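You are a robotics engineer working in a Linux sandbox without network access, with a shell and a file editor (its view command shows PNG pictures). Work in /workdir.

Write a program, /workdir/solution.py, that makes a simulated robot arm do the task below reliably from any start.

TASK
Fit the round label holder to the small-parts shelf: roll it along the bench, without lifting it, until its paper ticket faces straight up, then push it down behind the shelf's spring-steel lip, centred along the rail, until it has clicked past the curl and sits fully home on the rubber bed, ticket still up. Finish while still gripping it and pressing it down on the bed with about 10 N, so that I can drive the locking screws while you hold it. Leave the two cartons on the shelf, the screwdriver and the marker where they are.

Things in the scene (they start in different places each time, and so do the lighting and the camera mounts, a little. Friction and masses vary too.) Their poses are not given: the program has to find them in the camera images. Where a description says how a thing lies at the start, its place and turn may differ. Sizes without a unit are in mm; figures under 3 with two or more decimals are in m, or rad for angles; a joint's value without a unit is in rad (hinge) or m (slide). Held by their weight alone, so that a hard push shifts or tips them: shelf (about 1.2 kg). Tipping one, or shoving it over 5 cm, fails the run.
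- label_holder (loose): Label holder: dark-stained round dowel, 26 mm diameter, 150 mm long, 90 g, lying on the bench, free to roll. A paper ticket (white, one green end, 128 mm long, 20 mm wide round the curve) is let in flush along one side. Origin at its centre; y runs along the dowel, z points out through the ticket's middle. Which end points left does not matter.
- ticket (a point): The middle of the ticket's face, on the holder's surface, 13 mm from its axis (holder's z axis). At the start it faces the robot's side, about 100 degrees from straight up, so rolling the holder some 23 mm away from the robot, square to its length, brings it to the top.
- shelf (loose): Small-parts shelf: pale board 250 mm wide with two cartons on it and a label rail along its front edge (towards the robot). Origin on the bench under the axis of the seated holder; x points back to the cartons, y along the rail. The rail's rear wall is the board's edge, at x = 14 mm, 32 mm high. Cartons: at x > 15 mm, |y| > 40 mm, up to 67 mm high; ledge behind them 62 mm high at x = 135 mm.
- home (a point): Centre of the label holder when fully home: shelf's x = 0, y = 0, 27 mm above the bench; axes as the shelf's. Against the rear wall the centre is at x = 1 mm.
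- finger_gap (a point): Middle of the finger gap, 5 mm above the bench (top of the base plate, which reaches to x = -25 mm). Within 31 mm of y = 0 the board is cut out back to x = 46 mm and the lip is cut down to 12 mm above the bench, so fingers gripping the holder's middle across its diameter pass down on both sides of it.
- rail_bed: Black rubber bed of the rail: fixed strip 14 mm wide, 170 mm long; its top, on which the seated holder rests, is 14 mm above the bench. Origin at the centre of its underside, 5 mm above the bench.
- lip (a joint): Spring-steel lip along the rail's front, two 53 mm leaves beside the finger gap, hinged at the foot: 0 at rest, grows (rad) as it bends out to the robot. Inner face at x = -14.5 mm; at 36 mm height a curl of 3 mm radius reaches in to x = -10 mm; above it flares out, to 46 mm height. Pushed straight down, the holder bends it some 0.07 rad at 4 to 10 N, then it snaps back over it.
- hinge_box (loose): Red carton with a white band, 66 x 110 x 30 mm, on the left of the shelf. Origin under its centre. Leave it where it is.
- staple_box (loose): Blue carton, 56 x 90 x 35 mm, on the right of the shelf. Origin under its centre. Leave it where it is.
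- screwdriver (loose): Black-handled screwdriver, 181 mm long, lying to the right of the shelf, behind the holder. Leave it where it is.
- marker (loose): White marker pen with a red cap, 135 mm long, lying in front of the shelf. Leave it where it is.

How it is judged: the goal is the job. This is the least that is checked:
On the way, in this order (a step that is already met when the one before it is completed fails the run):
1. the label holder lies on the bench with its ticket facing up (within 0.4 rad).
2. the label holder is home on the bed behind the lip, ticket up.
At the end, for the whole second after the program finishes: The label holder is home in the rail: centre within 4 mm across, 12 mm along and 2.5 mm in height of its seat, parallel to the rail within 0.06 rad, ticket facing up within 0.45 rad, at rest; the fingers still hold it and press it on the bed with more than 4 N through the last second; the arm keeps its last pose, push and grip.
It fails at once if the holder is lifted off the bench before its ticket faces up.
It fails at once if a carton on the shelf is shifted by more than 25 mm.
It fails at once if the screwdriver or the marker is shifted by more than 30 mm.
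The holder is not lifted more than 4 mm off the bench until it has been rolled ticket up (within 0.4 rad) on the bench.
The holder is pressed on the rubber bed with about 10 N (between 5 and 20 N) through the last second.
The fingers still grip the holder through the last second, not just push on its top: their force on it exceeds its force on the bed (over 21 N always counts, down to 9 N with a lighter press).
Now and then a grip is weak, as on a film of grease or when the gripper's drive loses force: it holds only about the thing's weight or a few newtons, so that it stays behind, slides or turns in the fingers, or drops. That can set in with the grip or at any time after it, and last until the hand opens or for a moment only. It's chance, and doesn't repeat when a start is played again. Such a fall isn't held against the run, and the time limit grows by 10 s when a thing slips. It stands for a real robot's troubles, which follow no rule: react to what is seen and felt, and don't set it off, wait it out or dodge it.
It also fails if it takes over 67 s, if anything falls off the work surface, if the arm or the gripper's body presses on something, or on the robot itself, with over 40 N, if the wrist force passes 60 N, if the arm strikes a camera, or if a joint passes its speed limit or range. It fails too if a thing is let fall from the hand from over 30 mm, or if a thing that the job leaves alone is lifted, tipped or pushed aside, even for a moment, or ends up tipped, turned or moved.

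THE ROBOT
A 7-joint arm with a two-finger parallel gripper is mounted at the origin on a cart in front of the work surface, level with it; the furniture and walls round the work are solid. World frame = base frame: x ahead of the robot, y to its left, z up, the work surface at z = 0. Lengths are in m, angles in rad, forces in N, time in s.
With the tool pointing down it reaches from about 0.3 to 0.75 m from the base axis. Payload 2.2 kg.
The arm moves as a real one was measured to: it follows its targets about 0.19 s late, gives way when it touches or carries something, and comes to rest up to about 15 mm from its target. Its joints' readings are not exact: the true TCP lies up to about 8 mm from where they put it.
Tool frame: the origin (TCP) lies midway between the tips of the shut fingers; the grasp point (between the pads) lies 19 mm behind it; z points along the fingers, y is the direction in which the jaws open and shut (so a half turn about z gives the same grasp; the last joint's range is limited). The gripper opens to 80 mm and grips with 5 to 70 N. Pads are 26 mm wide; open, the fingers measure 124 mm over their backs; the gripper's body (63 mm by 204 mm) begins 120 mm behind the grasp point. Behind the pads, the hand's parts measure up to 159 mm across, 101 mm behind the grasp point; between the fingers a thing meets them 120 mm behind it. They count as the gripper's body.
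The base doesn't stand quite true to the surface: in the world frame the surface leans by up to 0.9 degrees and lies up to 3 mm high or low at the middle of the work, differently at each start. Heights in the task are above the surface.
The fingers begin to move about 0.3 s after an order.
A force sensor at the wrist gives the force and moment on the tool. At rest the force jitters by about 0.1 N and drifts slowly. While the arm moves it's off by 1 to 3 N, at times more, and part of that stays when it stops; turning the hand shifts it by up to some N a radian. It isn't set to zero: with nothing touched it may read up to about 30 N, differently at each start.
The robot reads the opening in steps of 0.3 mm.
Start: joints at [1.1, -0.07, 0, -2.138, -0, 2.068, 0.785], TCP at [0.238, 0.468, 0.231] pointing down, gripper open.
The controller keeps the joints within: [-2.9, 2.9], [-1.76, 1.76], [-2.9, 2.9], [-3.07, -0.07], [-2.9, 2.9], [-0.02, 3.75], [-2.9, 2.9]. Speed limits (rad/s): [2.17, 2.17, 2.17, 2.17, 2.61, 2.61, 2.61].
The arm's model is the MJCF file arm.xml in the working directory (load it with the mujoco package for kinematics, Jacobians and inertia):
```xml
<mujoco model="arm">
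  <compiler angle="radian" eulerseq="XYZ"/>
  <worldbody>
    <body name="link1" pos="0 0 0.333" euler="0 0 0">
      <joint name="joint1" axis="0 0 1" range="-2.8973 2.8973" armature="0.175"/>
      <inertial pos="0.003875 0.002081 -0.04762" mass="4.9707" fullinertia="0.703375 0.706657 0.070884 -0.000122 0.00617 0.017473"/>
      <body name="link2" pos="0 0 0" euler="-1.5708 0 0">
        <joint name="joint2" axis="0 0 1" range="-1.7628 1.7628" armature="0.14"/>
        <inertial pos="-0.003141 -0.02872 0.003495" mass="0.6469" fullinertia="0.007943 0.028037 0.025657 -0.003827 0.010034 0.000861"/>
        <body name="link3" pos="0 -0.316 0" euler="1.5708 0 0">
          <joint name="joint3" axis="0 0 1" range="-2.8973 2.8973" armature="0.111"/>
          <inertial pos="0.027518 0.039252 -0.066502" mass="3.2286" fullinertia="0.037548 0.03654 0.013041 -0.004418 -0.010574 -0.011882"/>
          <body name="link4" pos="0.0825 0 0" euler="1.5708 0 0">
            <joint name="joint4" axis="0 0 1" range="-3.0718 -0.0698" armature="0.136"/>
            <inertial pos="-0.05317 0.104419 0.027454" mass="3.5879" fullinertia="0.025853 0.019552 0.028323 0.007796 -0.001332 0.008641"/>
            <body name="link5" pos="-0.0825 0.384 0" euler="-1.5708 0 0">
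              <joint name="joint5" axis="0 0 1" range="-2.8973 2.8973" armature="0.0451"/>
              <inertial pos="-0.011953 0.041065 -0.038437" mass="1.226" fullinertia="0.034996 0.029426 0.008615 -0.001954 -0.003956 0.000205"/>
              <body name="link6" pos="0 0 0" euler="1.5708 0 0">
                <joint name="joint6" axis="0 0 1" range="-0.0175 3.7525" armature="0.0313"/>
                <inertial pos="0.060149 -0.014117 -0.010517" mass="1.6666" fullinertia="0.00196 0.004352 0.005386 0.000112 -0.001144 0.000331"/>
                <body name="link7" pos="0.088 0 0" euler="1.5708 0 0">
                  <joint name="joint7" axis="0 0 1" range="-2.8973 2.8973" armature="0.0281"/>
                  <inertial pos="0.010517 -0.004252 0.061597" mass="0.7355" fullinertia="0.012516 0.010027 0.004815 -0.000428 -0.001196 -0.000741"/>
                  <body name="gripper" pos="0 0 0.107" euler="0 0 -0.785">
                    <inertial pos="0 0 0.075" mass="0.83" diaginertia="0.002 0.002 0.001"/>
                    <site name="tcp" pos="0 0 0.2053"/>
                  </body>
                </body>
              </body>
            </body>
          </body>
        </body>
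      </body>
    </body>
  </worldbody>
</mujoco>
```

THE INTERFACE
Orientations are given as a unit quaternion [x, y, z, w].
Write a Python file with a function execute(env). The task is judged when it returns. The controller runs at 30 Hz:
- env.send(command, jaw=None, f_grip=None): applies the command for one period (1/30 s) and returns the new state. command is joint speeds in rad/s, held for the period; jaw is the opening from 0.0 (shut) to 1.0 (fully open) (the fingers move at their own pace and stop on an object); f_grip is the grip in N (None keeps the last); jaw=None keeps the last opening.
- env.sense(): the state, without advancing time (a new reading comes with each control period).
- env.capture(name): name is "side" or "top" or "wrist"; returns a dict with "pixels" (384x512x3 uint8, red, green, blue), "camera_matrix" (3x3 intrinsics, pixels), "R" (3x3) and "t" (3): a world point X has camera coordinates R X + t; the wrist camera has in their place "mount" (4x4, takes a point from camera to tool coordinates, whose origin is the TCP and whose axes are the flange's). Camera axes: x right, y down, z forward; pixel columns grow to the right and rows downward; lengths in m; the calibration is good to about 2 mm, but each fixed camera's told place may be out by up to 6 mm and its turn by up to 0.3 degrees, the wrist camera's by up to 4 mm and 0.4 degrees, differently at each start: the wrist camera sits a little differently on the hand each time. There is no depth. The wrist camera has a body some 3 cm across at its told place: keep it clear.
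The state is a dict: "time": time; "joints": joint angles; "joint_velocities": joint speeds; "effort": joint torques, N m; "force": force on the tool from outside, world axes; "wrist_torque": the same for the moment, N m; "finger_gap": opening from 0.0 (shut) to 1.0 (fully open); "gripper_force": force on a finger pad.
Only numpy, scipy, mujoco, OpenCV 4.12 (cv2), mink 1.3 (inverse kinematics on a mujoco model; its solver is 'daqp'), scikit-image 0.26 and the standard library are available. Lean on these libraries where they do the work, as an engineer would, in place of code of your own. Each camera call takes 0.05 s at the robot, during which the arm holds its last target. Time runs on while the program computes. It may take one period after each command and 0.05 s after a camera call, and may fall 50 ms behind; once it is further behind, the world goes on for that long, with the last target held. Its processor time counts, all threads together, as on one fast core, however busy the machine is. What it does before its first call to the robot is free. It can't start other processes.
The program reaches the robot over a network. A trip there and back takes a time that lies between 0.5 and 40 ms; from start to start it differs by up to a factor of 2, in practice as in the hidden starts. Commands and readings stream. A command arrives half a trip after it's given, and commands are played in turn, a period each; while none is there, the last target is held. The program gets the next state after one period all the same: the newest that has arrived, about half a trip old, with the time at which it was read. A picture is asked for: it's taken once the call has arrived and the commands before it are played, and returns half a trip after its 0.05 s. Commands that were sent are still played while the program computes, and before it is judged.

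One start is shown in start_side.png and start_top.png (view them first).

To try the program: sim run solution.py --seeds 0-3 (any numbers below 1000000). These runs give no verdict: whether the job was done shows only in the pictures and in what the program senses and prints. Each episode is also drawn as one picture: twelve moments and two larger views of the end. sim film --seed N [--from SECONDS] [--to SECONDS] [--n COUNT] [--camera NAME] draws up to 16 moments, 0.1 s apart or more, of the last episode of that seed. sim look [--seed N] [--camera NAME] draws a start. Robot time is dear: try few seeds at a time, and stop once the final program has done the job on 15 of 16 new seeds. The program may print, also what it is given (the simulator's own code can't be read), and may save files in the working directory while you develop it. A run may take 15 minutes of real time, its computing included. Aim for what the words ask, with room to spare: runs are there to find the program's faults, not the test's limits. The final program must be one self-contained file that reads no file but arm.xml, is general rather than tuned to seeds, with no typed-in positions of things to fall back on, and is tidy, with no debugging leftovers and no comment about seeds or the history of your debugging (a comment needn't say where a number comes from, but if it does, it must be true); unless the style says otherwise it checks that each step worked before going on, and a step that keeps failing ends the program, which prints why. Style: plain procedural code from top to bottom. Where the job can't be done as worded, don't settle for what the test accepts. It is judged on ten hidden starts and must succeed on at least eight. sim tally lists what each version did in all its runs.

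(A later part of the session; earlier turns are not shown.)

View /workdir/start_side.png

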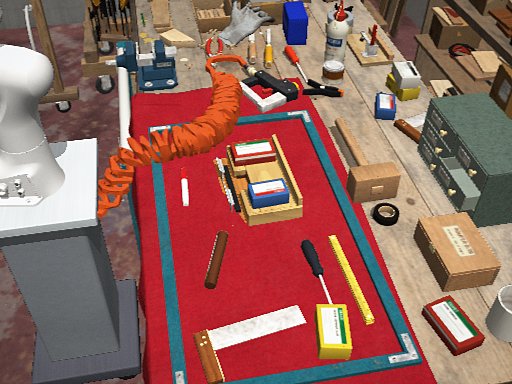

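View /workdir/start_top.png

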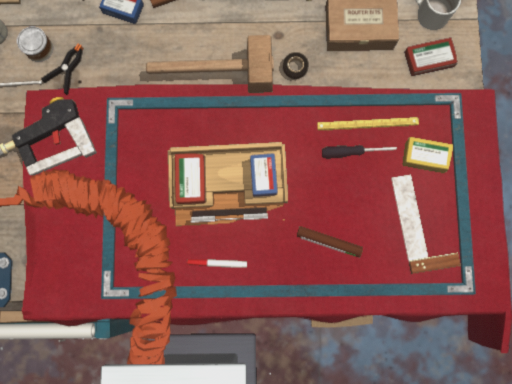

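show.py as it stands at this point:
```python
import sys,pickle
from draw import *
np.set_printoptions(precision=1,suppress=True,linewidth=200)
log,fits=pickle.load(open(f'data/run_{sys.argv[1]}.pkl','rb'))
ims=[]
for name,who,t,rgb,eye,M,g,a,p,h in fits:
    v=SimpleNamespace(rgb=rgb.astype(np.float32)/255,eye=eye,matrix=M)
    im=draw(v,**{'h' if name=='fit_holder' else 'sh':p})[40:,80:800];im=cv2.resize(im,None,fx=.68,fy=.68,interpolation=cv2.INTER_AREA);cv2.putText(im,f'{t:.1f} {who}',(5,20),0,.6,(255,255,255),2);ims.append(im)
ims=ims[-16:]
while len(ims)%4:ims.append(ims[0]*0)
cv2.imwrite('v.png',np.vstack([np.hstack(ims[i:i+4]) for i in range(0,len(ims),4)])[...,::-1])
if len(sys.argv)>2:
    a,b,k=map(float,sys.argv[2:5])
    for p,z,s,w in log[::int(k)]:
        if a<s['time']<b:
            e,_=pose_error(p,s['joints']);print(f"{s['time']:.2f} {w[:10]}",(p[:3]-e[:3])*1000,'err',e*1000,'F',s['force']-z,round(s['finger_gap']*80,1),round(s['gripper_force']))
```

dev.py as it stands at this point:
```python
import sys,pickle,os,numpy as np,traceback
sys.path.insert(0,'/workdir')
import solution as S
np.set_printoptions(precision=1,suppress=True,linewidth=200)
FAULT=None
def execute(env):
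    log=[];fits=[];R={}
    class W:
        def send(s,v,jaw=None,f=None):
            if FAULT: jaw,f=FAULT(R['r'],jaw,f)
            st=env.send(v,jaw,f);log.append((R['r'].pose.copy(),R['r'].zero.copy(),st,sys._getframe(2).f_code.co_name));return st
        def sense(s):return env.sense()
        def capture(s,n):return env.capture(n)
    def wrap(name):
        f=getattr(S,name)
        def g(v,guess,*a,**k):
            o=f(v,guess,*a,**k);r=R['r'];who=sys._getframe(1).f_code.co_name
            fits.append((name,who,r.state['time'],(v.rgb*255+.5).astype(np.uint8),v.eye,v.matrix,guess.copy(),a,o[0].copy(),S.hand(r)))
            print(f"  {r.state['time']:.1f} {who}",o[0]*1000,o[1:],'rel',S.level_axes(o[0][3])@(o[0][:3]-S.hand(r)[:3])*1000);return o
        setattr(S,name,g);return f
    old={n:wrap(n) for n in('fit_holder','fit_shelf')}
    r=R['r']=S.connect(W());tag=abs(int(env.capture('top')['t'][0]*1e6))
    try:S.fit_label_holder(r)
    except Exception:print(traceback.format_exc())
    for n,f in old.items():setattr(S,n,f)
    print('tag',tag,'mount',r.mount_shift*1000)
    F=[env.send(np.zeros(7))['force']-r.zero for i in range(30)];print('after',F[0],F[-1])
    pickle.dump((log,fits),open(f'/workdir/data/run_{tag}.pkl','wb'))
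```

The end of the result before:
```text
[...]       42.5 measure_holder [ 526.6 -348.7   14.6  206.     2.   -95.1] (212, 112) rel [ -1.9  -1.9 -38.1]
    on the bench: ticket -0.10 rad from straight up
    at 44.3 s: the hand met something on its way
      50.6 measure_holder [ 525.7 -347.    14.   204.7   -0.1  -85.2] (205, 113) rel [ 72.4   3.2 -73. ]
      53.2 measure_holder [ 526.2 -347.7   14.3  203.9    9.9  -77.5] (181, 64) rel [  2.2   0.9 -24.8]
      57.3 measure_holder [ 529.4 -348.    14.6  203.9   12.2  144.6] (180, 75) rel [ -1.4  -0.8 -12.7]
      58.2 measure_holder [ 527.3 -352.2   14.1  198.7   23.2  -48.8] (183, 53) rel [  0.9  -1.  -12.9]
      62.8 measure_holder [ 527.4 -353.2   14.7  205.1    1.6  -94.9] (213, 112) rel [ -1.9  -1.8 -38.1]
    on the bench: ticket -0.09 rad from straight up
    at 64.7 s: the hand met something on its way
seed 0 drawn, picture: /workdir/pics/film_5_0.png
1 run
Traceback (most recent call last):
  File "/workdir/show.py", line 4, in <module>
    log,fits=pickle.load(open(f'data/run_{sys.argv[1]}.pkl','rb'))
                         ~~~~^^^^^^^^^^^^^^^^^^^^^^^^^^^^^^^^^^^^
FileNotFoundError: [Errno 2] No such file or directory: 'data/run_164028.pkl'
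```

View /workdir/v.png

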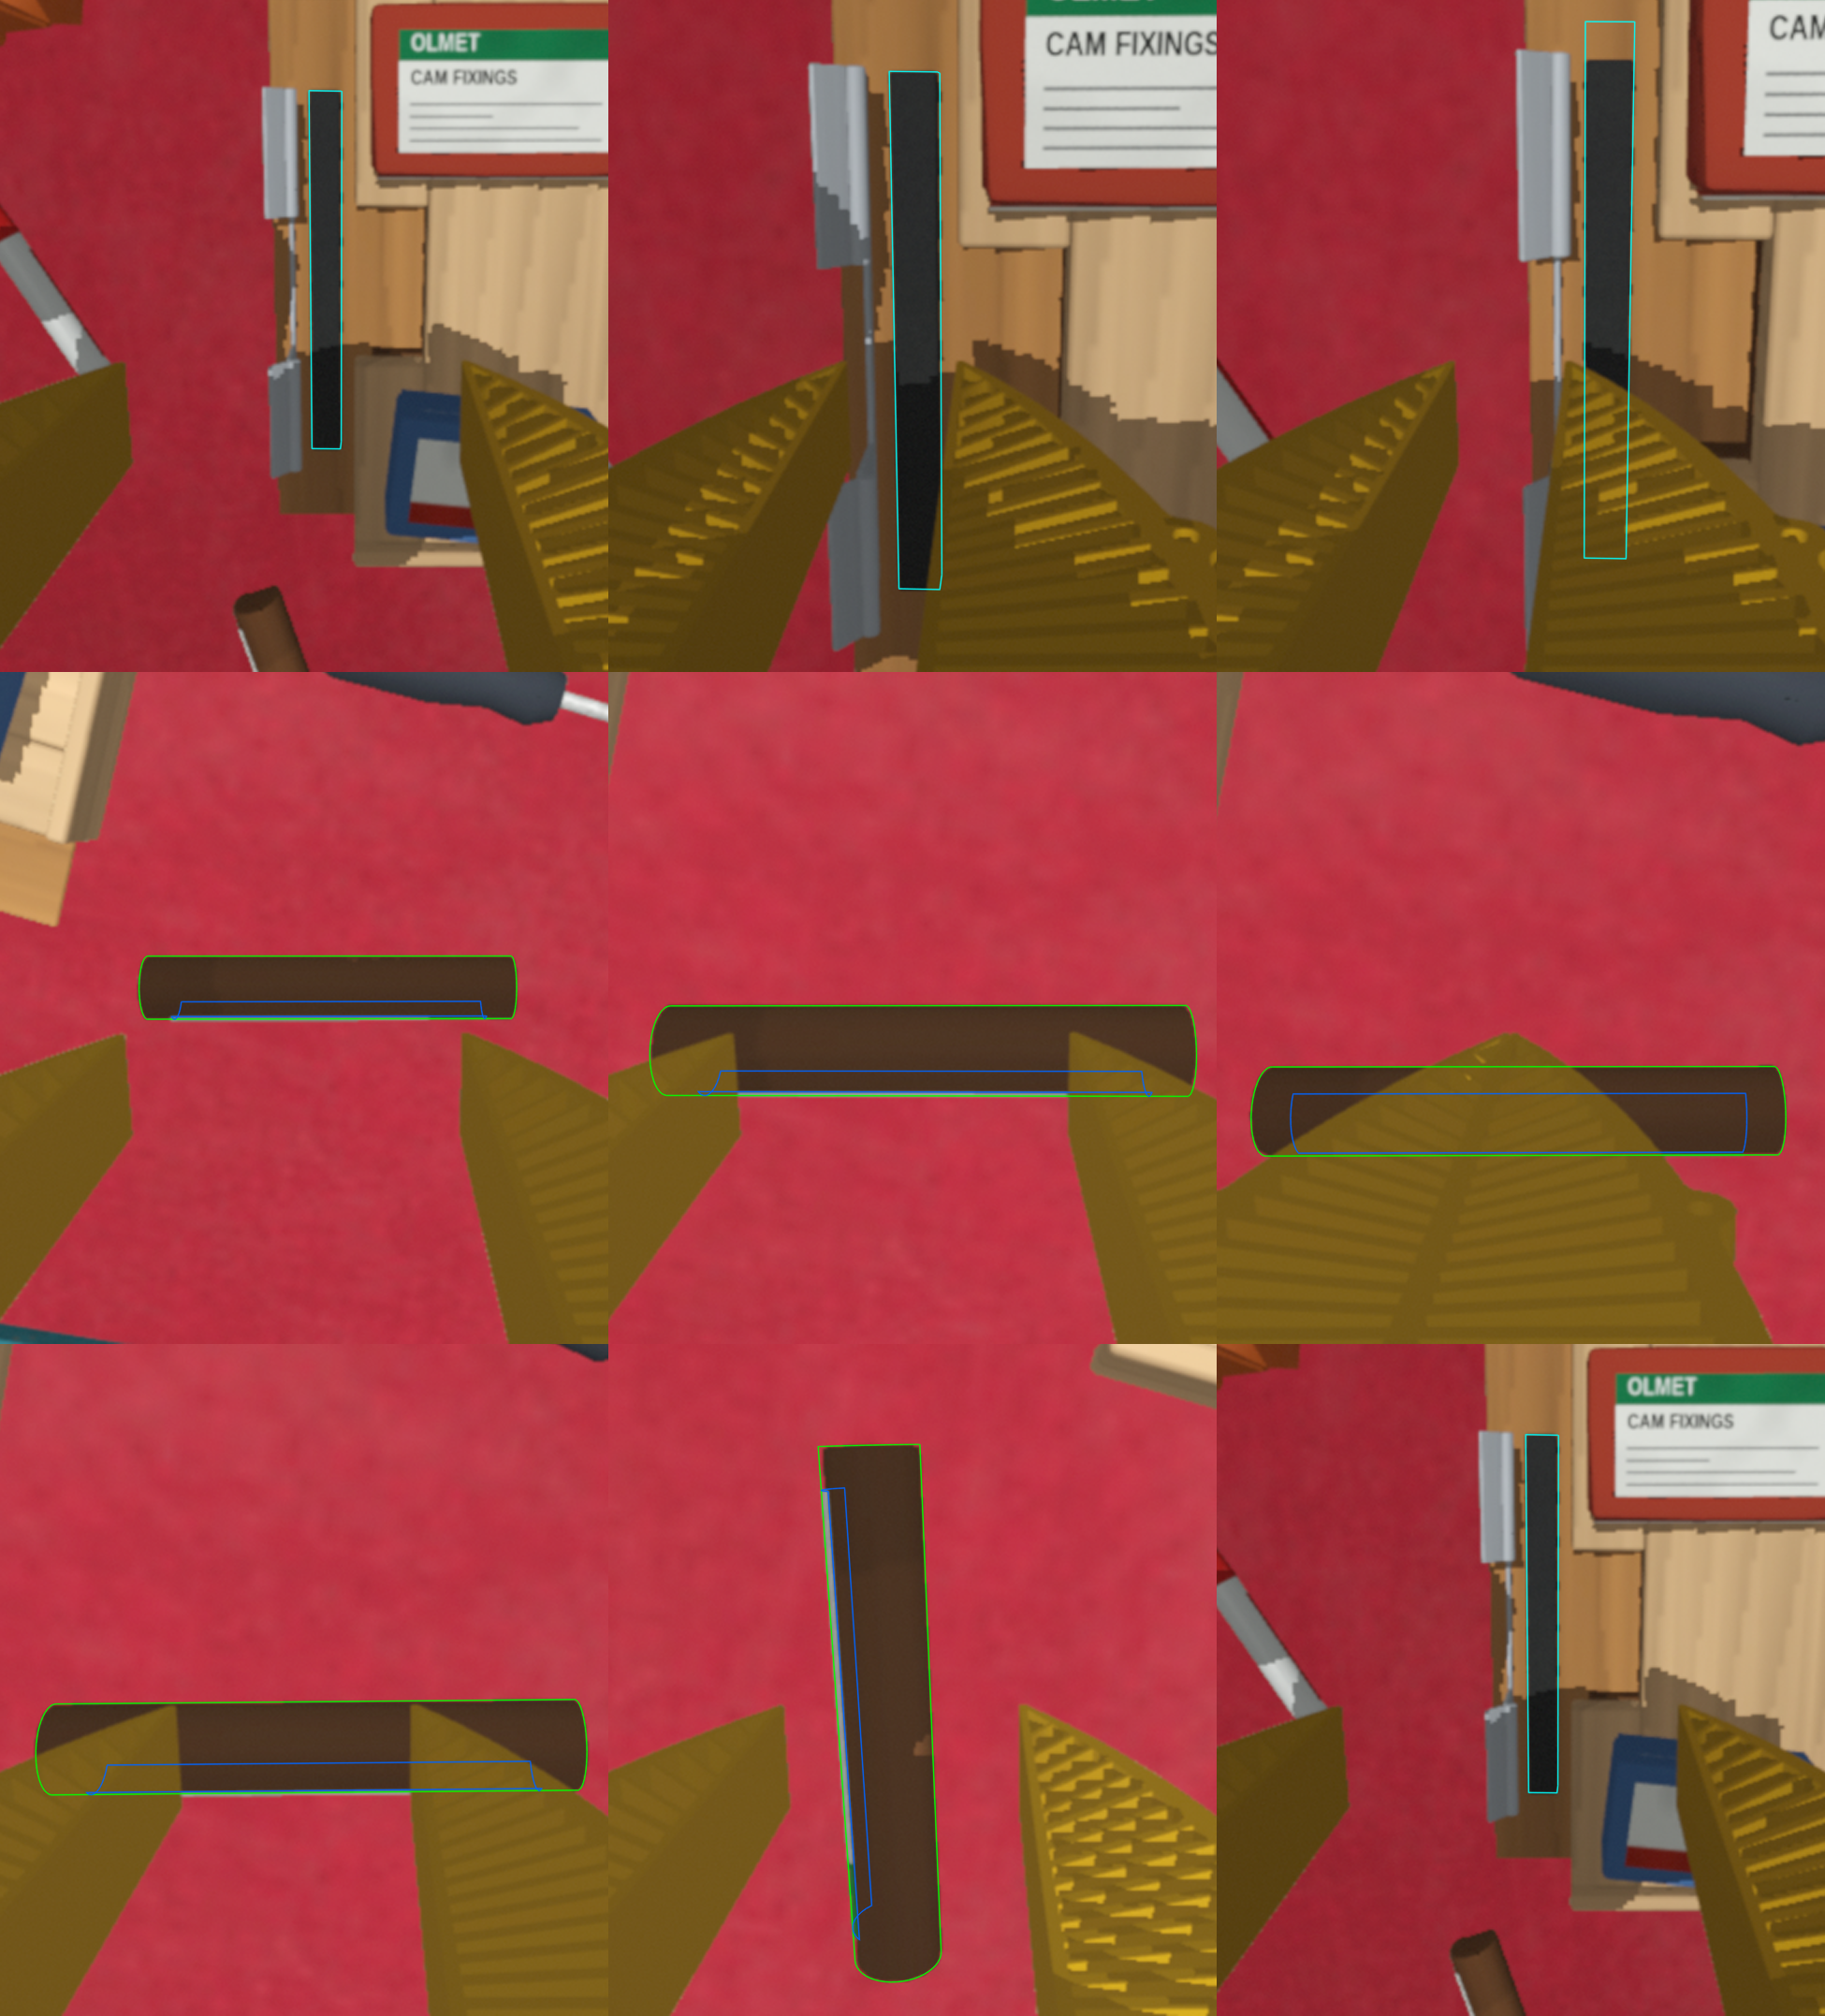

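```bash
cd /workdir; python - <<'E'
s=open('dev.py').read()
s=s.replace("FAULT=None","FAULT=None\nTMAX=25.8").replace("            if FAULT:","            if R['r'].state['time']>TMAX: raise RuntimeError('tmax')\n            if FAULT:").replace("traceback.format_exc()","traceback.format_exc(-2)")
open('dev.py','w').write(s)
E
sim run dev.py --seeds 0; python show.py 164028 9 23 5;  python show.py 164028 23 70 2
```

View /workdir/v.png

```text
seed 0: ran (28.17 s, 0.41 s of it while the program computed)
  peaks (forces smoothed over 0.04 s; joint_speed as a share of its limit): {'wrist_N': 13.33, 'joint_speed': 0.72}
  printed:
      5.8 find_shelf [ 543.8 -112.     3.2  -84.1    0.     0. ] (192,) rel [-14.4  -7.6 -87.2]
      8.9 measure_holder [  503.4  -345.3    13.4   208.2     0.3 -1641.9] (204, 52) rel [ 67.9   1.7 -69.1]
      11.4 measure_holder [  504.2  -345.4    14.    210.     -0.7 -1664.2] (166, 36) rel [ 12.9   1.6 -24.3]
      17.1 measure_holder [ 527.3 -342.1   14.2  209.7    9.1   86.4] (106, 38) rel [-11.2  -0.8 -12.7]
      17.9 measure_holder [ 526.5 -342.5   13.8  202.5   19.8   26.2] (143, 30) rel [-10.6  -0.7 -12.9]
      23.0 measure_holder [ 525.9 -343.6   14.7  209.8    2.3 -105.9] (214, 112) rel [  0.   -1.3 -36.8]
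    on the bench: ticket -0.11 rad from straight up
    at 24.9 s: the hand met something on its way
    Traceback (most recent call last):
      File "/workdir/solution.py", line 618, in grip
        move(robot, hand_at(holder, 0, -GRIP_DEPTH, GRIP_TURN), tolerance=0.0005, bump=7.0)
        ~~~~^^^^^^^^^^^^^^^^^^^^^^^^^^^^^^^^^^^^^^^^^^^^^^^^^^^^^^^^^^^^^^^^^^^^^^^^^^^^^^^
      File "/workdir/solution.py", line 396, in move
        raise Setback("the hand met something on its way")
    solution.Setback: the hand met something on its way
    
    During handling of the above exception, another exception occurred:
    
    Traceback (most recent call last):
      File "/workdir/solution.py", line 375, in step
        robot.state = robot.env.send(speeds, robot.opening / FULL_OPENING, GRIP_FORCE)
                      ~~~~~~~~~~~~~~^^^^^^^^^^^^^^^^^^^^^^^^^^^^^^^^^^^^^^^^^^^^^^^^^^
      File "/workdir/dev.py", line 11, in send
        if R['r'].state['time']>TMAX: raise RuntimeError('tmax')
                                      ^^^^^^^^^^^^^^^^^^^^^^^^^^
    RuntimeError: tmax
    
    tag 164028 mount [ 3.3 -0.2  0.9]
    after [ 1.  -0.3 -1.1] [ 0.2 -0.4 -0. ]
seed 0 drawn, picture: /workdir/pics/film_6_0.png
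1 run
9.15 move [ 437.6 -360.6   82.5] err [ 6.2  1.5 -5.  -0.4  1.7 -7. ] F [ 4.3 -3.4  0.1] 80.1 0
9.32 move [ 442.2 -356.3   79.2] err [ 18.6   1.3 -15.3  -1.9  -1.7 -10.2] F [ 3.6 -3.4  0.2] 77.1 0
9.48 move [ 460.  -348.5   65.4] err [ 20.1  -2.1 -16.8  -1.5  -1.8 -11. ] F [ 3.3 -3.4  1.4] 61.9 0
9.65 move [ 483.  -340.9   45.8] err [ 8.3 -7.  -6.2 -2.8 -1.6 -8.8] F [ 6.4 -4.1 -0.1] 50.5 0
9.82 move [ 495.3 -339.8   33.1] err [-2.3 -7.7  5.3 -5.5 -4.4 -4.6] F [ 5.6 -2.8 -1.3] 50.0 0
9.98 move [ 496.1 -345.6   33.2] err [-3.2 -2.   5.2 -1.4 -2.5  1.4] F [ 3.4 -2.7 -0.6] 50.0 0
10.15 move [ 495.3 -350.6   36.4] err [-2.4  3.1  2.   3.3  1.5  8.2] F [ 4.7 -2.6 -0.6] 50.0 0
10.32 move [ 495.7 -352.4   39.3] err [-2.8  4.8 -0.9  6.1  5.3  5.8] F [ 4.4 -3.8  0.1] 50.0 0
10.48 move [ 495.2 -352.    39.4] err [-2.2  4.5 -1.   5.8  4.8  3.6] F [ 4.7 -3.3 -0. ] 50.0 0
10.65 move [ 494.4 -351.4   38.8] err [-1.4  3.9 -0.4  4.5  2.9  2.9] F [ 4.8 -3.6  0.3] 50.0 0
10.82 move [ 493.6 -350.9   38.8] err [-0.6  3.4 -0.4  2.8  0.5  2.5] F [ 4.3 -3.5  0. ] 50.0 0
10.98 move [ 493.4 -350.8   38.9] err [-0.4  3.2 -0.5  2.7  0.3  2.2] F [ 4.6 -3.2  0.1] 50.0 0
11.15 move [ 492.8 -350.3   38.7] err [ 0.2  2.8 -0.3  2.1 -0.5  2. ] F [ 4.2 -3.2 -0.3] 50.0 0
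11.42 move [ 491.9 -349.7   38.3] err [ 1.1  2.1  0.   1.2 -1.9  1.8] F [ 4.2 -3.6 -0.4] 50.0 0
11.58 move [ 491.6 -349.4   38.2] err [ 2.   1.8 -4.8  0.9 -2.3  2.9] F [ 4.4 -3.3 -0.1] 50.0 0
11.75 move [ 489.2 -347.4   34.7] err [ 4.5 -0.2 -3.7 -2.4 -6.6  2.1] F [ 4.7 -4.2  0.2] 50.0 0
11.92 move [ 488.7 -346.4   30.1] err [ 5.1 -1.3  0.8 -4.2 -8.4  1.2] F [ 5.2 -3.4 -0.1] 50.0 0
12.08 move [ 489.4 -346.2   29.6] err [ 4.4 -1.5  1.4 -4.  -6.9  1.2] F [ 4.7 -3.3 -0.3] 50.0 0
12.25 move [ 490.3 -346.    30. ] err [ 3.5 -1.6  1.  -3.5 -5.5  0.7] F [ 4.5 -2.8 -0.1] 50.0 0
12.42 move [ 491.3 -346.2   30.6] err [ 2.5 -1.5  0.4 -2.6 -4.2  0.2] F [ 3.9 -2.8 -0.2] 50.0 0
12.58 move [ 491.8 -346.4   31. ] err [ 2.  -1.3  0.  -2.  -3.1 -0. ] F [ 4.5 -3.  -0.1] 50.0 0
12.75 move [ 492.1 -346.6   31.2] err [ 1.7 -1.1 -0.2 -1.5 -2.4  0. ] F [ 4.2 -3.2  0.1] 50.0 0
12.92 move [ 492.3 -346.7   31.3] err [ 1.4 -1.  -0.3 -1.2 -1.9  0.1] F [ 4.5 -3.2 -0.1] 50.0 0
13.08 move [ 492.6 -346.9   31.5] err [ 1.2 -0.8 -0.5 -0.9 -1.4  0.1] F [ 4.8 -3.1  0.1] 50.0 0
13.25 zero_force [ 492.7 -347.    31.6] err [ 1.1 -0.7 -0.6 -0.6 -1.   0.1] F [ 4.6 -3.2  0. ] 50.0 0
13.42 press_step [ 492.9 -347.1   31.6] err [ 0.9 -0.6 -1.1 -0.4 -0.8  0.1] F [-0.2  0.2  0.1] 50.0 0
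13.58 press_step [ 493.1 -347.2   31.2] err [ 0.7 -0.5 -2.9 -0.2 -0.2  0.2] F [-0.1  0.1  0.2] 50.0 0
13.75 press_step [ 493.1 -347.2   28.8] err [ 0.7 -0.5 -2.9 -0.4 -0.3  0.2] F [-0.1  0.2  0.1] 50.0 0
13.92 press_step [ 493.5 -347.3   27.1] err [ 0.3 -0.3 -3.  -0.5 -0.3  0.1] F [-0.7  0.4  2.1] 50.0 1
14.08 press_step [ 494.1 -347.1   27.4] err [-0.3 -0.6 -4.3 -0.3  0.4 -0.5] F [-0.5  0.7  2.2] 50.0 1
14.25 press_step [ 494.3 -347.1   27.1] err [-0.5 -0.6 -5.2 -0.2  0.6 -0.6] F [-0.5  0.6  2.5] 50.0 1
14.42 press_step [ 494.3 -347.1   27. ] err [-0.5 -0.5 -5.8 -0.2  0.6 -0.6] F [-0.5  0.8  2.9] 50.0 1
14.58 press_step [ 494.3 -347.1   26.9] err [-0.5 -0.5 -6.3 -0.3  0.5 -0.6] F [-0.5  0.8  2.9] 50.0 1
14.75 press_step [ 494.3 -347.1   26.8] err [-0.1 -0.4 -6.8 -0.3  0.4 -0.6] F [-0.7  0.6  3.2] 50.0 2
14.92 press_step [ 494.6 -347.2   26.7] err [ 1.  -0.  -7.1 -0.2  0.6 -0.7] F [-0.8  0.7  3.2] 50.0 2
15.08 press_step [ 496.7 -346.8   26.9] err [ 1.7  0.1 -7.7  0.7  1.9 -3.3] F [-1.2  1.3  3.5] 50.0 2
15.25 press_step [ 501.6 -346.    27.1] err [ 1.   0.2 -8.3  2.7  5.  -7.5] F [-0.3  1.3  3.1] 50.0 2
15.42 press_step [ 507.4 -345.1   27. ] err [ 0.3  0.4 -8.7  4.6  8.2 -6.5] F [-0.8  0.6  4.4] 50.0 2
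15.58 press_step [ 512.7 -344.    27.1] err [ 0.8  0.5 -8.8  4.3  8.1 -4.9] F [-0.4 -0.1  3.5] 50.0 2
15.75 press_step [ 518.  -343.    27.1] err [ 1.3  0.7 -9.1  3.4  7.  -3.7] F [0.4 0.5 3.5] 50.0 2
15.92 press_step [ 524.  -341.7   27.2] err [ 0.8  0.6 -9.4  3.   6.7 -3.1] F [0.1 1.  3.1] 50.0 2
16.08 press_step [ 529.6 -340.6   27.2] err [-0.2  0.4 -9.7  2.8  6.6 -2.7] F [0.4 0.3 3.8] 50.0 2
16.25 press_step [ 533.9 -339.7   27.2] err [-1.2  0.3 -9.7  2.2  6.  -2.3] F [ 0.  -0.   3.9] 50.0 2
16.42 press_step [ 536.6 -339.3   27. ] err [-1.9  0.2 -9.6  1.5  5.1 -1.8] F [-0.6 -0.1  4.1] 50.0 2
16.58 press_step [ 537.9 -339.    26.9] err [-2.5  0.2 -9.5  1.1  4.4 -1.4] F [-0.   0.5  3.8] 50.0 2
16.75 press_step [ 538.1 -339.    26.8] err [-2.6  0.1 -9.5  0.8  4.1 -1.2] F [-0.2  0.7  3.9] 50.0 2
16.92 press_step [ 538.1 -339.    26.8] err [-2.6  0.1 -9.6  0.8  4.1 -1.1] F [-0.   0.6  3.9] 50.0 2
17.18 press_step [ 538.1 -339.    26.8] err [-2.8  0.1 -9.7  0.8  4.  -0.9] F [-0.1  0.5  3.9] 50.0 2
17.35 press_step [ 538.1 -339.    26.8] err [-4.1 -0.1 -9.7  0.9  4.  -0.9] F [0.  0.6 3.8] 50.0 2
17.52 press_step [ 537.7 -339.4   26.7] err [-4.3  0.1 -9.8  1.   3.6 -0.2] F [-0.1  1.3  3.9] 50.0 2
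17.68 press_step [ 537.2 -339.6   26.5] err [-3.8  0.3 -9.4  1.   3.   0.3] F [-0.5  1.5  4.8] 50.0 3
17.94 ease_off [ 536.3 -339.8   26.7] err [-3.   0.5 -9.1  1.2  2.3  1.1] F [-0.2  1.7  4.7] 50.0 2
18.11 ease_off [ 535.7 -340.    27. ] err [-2.4  0.6 -3.9  1.4  2.   1.7] F [-0.2  1.4  3.8] 50.0 2
18.27 ease_off [ 534.4 -340.7   28.9] err [-1.1  1.4 -0.5  1.3  0.1  3.2] F [-0.1 -0.1 -0.1] 50.0 0
18.44 move [ 533.  -341.9   30.8] err [ 0.4  2.5 -0.5  1.6 -1.3  5.6] F [-0.3  0.   0.3] 50.0 0
18.61 move [ 531.9 -341.4   31. ] err [ 1.5  2.1  7.2  0.1 -3.7  5.5] F [-0.3  0.4 -0.8] 50.0 0
18.77 move [ 531. -341.   38.] err [ 2.3  1.7  0.7 -0.9 -5.9  4.7] F [0.1 0.  1. ] 50.0 0
18.94 move [ 532.1 -341.7   42.7] err [ 1.3  2.4 -3.9  1.7 -2.   3.9] F [ 0.4 -0.1  0.4] 50.0 0
19.11 move [ 530.3 -340.6   41.1] err [ 3.   1.3 -2.4 -0.3 -5.2  3.3] F [-0.3 -0.3  0.1] 50.0 0
19.27 move [ 528. -339.   39.] err [ 5.4 -0.3 -0.2 -3.2 -9.7  2.9] F [-0.6  0.2 -0.3] 50.0 0
19.44 move [ 527.7 -338.8   38.7] err [  5.6  -0.5   0.1  -3.5 -10.2   2.6] F [-0.2  0.1 -0.2] 50.0 0
19.61 move [ 527.9 -338.7   38.8] err [ 5.4 -0.6  0.  -3.4 -9.7  2.3] F [ 0.   0.4 -0.4] 50.0 0
19.77 move [ 528.5 -338.7   38.9] err [ 4.9 -0.6 -0.1 -2.8 -8.5  1.9] F [-0.1  0.2 -0. ] 50.0 0
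19.94 move [ 529.1 -338.9   38.9] err [ 4.3 -0.4 -0.1 -1.9 -6.8  1.7] F [-0.3  0.1 -0. ] 50.0 0
20.11 move [ 529.6 -338.9   38.7] err [ 3.7 -0.4  0.1 -1.9 -5.   1.1] F [ 0.2 -0.   0. ] 50.0 0
20.27 move [ 530.2 -338.8   38.7] err [  3.   -0.6   0.3  -2.3  -3.5 -27.1] F [ 0.  -0.1 -0.1] 50.0 0
20.44 move [ 531.4 -338.    38.9] err [  1.4  -1.5   0.9  -5.2  -0.5 -87.9] F [0.1 0.6 0.4] 47.3 0
20.61 move [ 531.9 -338.5   39.4] err [   0.1   -1.5    1.8   -4.6    0.8 -145. ] F [ 1.3 -0.7 -0.7] 42.1 0
20.77 move [ 532.  -339.9   40.2] err [  -1.    -0.5    3.1   -2.1    1.2 -187.5] F [-0.6 -3.1  0.1] 42.1 0
20.94 move [ 532.  -341.5   41.7] err [  -2.2    0.5    3.8    1.1    2.3 -205.5] F [-0.8 -5.4 -0.4] 42.1 0
21.11 move [ 532.7 -343.4   45.3] err [  -4.1    1.8    2.4    5.8    5.8 -194.6] F [ 2.5 -5.1  1. ] 42.1 0
21.27 move [ 531.7 -343.9   49. ] err [  -4.     1.9    0.7    5.5    4.5 -156.7] F [-0.4 -6.1  0.5] 42.1 0
21.44 move [ 530.4 -344.2   51.1] err [  -3.5    1.8   -0.1    4.3    2.4 -100.1] F [-2.6 -8.   0.6] 42.1 0
21.61 move [ 529.8 -344.2   51.8] err [ -3.3   1.7  -0.2   3.6   1.6 -38.8] F [-2.4 -7.7 -0.4] 42.1 0
21.77 move [ 529.4 -343.7   51.9] err [-2.9  1.2 -0.1  2.8  1.6  6.9] F [-2.6 -8.  -0.2] 42.1 0
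21.94 move [ 529.8 -341.8   51.9] err [-3.4 -0.8 -0.1 -3.3  4.7 15.7] F [-2.6 -8.2  0.4] 42.1 0
22.11 move [ 529.5 -341.3   52. ] err [-3.  -1.3 -0.2 -7.6  6.7 13.4] F [-2.7 -8.9 -0.1] 42.1 0
22.27 move [ 527.7 -343.    52.1] err [-1.2  0.4 -0.3  0.1  0.5 -2.8] F [-3.2 -8.7 -0. ] 42.1 0
22.44 move [ 527.4 -342.1   52.1] err [ -0.9  -0.4  -0.3   3.8  -3.  -14.2] F [-2.7 -8.2 -0.3] 42.1 0
22.61 move [ 527.4 -341.    51.8] err [-0.9 -1.5 -0.1  0.6 -2.  -8.2] F [-3.3 -8.6  0.1] 42.1 0
22.77 move [ 526.3 -342.1   51.6] err [ 0.2 -0.5  0.1 -2.6 -0.6  2.7] F [-2.9 -8.9 -0.4] 42.1 0
23.12 zero_force [ 526.  -341.5   51.5] err [ 0.5 -1.1  0.3 -5.8  0.6  4.7] F [-3.  -8.7  0.3] 42.1 0
23.19 zero_force [ 526.3 -341.    51.5] err [ 0.2 -1.6  0.3 -5.7  0.4  4. ] F [-3.3 -8.6 -0.4] 42.1 0
23.26 move [ 526.3 -340.9   51.5] err [ 0.2 -1.7  0.2 -4.3 -0.6  2.7] F [ 0.1 -0.1  0. ] 42.1 0
23.32 move [ 526.2 -341.    51.5] err [ 0.2 -1.6 -1.1 -1.8 -2.2  1.7] F [ 0.2  0.1 -0. ] 42.1 0
23.39 move [ 526.1 -341.2   51.5] err [ 0.2 -1.7 -4.4  0.8 -4.   1.4] F [0.3 0.1 0. ] 42.1 0
23.46 move [ 525.7 -341.    51.1] err [ 0.5 -2.2 -8.5  2.3 -5.8  1. ] F [ 0.5 -0.1  0.5] 42.1 0
23.52 move [ 525.  -340.6   49.6] err [  1.   -2.8 -11.1   2.6  -6.1   1.6] F [0.7 0.8 0. ] 42.1 0
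23.59 move [ 524.1 -340.6   46.3] err [  1.8  -3.1 -10.2   2.1  -5.1   3.7] F [1.8 0.4 1. ] 42.1 0
23.66 move [ 523.  -341.    41.6] err [ 2.9 -2.6 -5.9  1.1 -4.4  6.1] F [-0.8 -0.1 -0.6] 42.1 0
23.73 move [ 521.7 -341.9   36.8] err [ 4.2 -1.7 -1.1 -0.7 -4.7  9. ] F [-0.1  0.   0. ] 42.1 0
23.79 move [ 520.5 -342.9   33.3] err [ 5.3 -0.7  2.4 -2.7 -5.4 12. ] F [ 0.9  0.4 -0.3] 42.1 0
23.86 move [ 519.6 -343.7   31.7] err [ 6.2  0.   4.  -4.4 -5.7 14.1] F [ 0.5 -0.  -0.7] 42.1 0
23.93 move [ 519.5 -344.1   31.7] err [ 6.3  0.4  4.  -5.2 -5.  14.8] F [ 0.2 -0.6 -0.5] 42.1 0
23.99 move [ 520.7 -344.3   32.5] err [ 5.2  0.6  3.2 -5.  -2.8 14.2] F [-0.1 -0.4 -0.4] 42.1 0
24.06 move [ 522.5 -344.1   33.5] err [ 3.4  0.4  2.2 -4.4 -0.1 12.7] F [-0.1  0.  -0.9] 42.1 0
24.12 move [ 524.4 -343.4   34.4] err [ 1.4 -0.3  1.2 -4.1  2.4 10.6] F [ 0.7  0.2 -0.2] 42.1 0
24.19 move [ 526.  -342.5   35.1] err [-0.2 -1.1  0.6 -4.   4.2  8.3] F [ 0.4 -0.1  0.1] 42.1 0
24.26 move [ 527.  -342.    35.5] err [-1.1 -1.7  0.2 -2.9  4.6  4.9] F [ 1.2 -0.1  0. ] 42.1 0
24.32 move [ 527.3 -341.9   35.6] err [-1.4 -1.7 -0.4 -0.8  3.7  0.8] F [ 0.5 -0.2  0.6] 42.1 0
24.39 move [ 527.2 -342.2   35.7] err [-1.3 -1.4 -2.7  1.4  2.4 -2.6] F [ 0.2 -0.   0.1] 42.1 0
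24.46 move [ 527.  -342.5   35.7] err [-1.1 -1.2 -7.3  2.7  1.6 -4.3] F [-0.  -0.5  0.2] 42.1 0
24.52 move [ 526.7 -342.4   35.1] err [ -0.8  -1.2 -13.    2.7   0.5  -4.9] F [ 0.1 -0.9  1.2] 42.1 0
24.59 move [ 526.  -342.    32.7] err [ -0.1  -1.7 -17.2   1.1  -1.8  -4.8] F [0.6 0.3 2. ] 42.1 0
24.66 move [ 525.7 -341.9   27.8] err [  0.2  -1.7 -17.9   0.5  -2.9  -4.7] F [-0.1  1.   1.4] 42.1 0
24.73 move [ 525.5 -342.2   20.6] err [  0.4  -1.5 -14.1   0.4  -3.1  -4.2] F [-1.5  0.2  0.6] 42.1 0
24.79 move [ 525.  -342.5   12.1] err [ 0.9 -1.1 -6.9  0.1 -3.6 -3.3] F [-1.  -1.   0.1] 42.1 0
24.86 move [ 524.  -342.7    4.4] err [ 1.9 -0.9  0.8 -0.8 -5.  -2.2] F [ 1.2  0.2 -1.2] 42.1 0
24.93 ease_off [ 524.1 -343.2    1.7] err [ 1.7 -0.4  3.5 -0.6 -4.1 -1.5] F [-4.9  4.3 11.6] 42.1 6
24.99 ease_off [ 525.1 -344.1    3.5] err [ 0.7  0.4  1.5  1.1 -1.4 -1.3] F [ 0.1 -0.7  0.5] 42.1 0
25.06 ease_off [ 525.1 -344.6    3.7] err [ 0.7  1.   1.   1.4 -0.9 -0.5] F [ 0.8 -0.3 -0. ] 42.1 0
25.12 ease_off [ 524.8 -345.     3.7] err [ 1.   1.4  0.6  1.4 -0.9  0.3] F [ 0.3 -0.3 -0.2] 42.1 0
25.19 ease_off [ 524.6 -345.4    3.7] err [ 1.3  1.8  0.2  1.4 -0.9  1. ] F [ 0.4 -0.3 -0.3] 42.1 0
25.26 ease_off [ 524.4 -345.6    3.7] err [ 1.4  2.  -0.1  1.4 -1.   1.4] F [ 0.3 -0.4 -0.2] 42.1 0
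25.32 ease_off [ 524.4 -345.6    3.5] err [ 1.5  2.  -0.1  1.3 -1.2  1.5] F [ 0.1 -0.1 -0.1] 42.1 0
25.39 move [ 524.4 -345.4    3.3] err [ 1.5  1.7  0.2  0.9 -1.4  1.2] F [ 0.2 -0.1 -0.1] 42.1 0
25.46 move [ 524.5 -345.     3.1] err [ 1.3  1.3  1.   0.5 -1.5  0.7] F [ 0.1  0.1 -0.3] 42.1 0
25.52 move [ 524.7 -344.6    3.1] err [ 1.1  1.   3.1  0.2 -1.4  0.2] F [ 0.5 -0.3 -0.4] 42.1 0
25.59 move [ 525.  -344.3    3.1] err [ 0.9  0.6  7.3 -0.  -1.2 -0.3] F [ 0.6 -0.2 -0.1] 42.1 0
25.66 move [ 525.6 -344.3    3.5] err [ 0.3  0.7 13.4  0.4 -0.2 -0.6] F [-0.2  0.5 -0.9] 42.1 0
25.73 move [ 526.6 -344.8    5.9] err [-0.7  1.1 20.   1.3  1.5 -0.9] F [-0.8  0.1 -0.7] 42.7 0
25.79 move [ 527.4 -345.2   11.1] err [-1.5  1.5 25.9  1.5  1.8 -1. ] F [-0.   0.1 -1.8] 47.3 0
```

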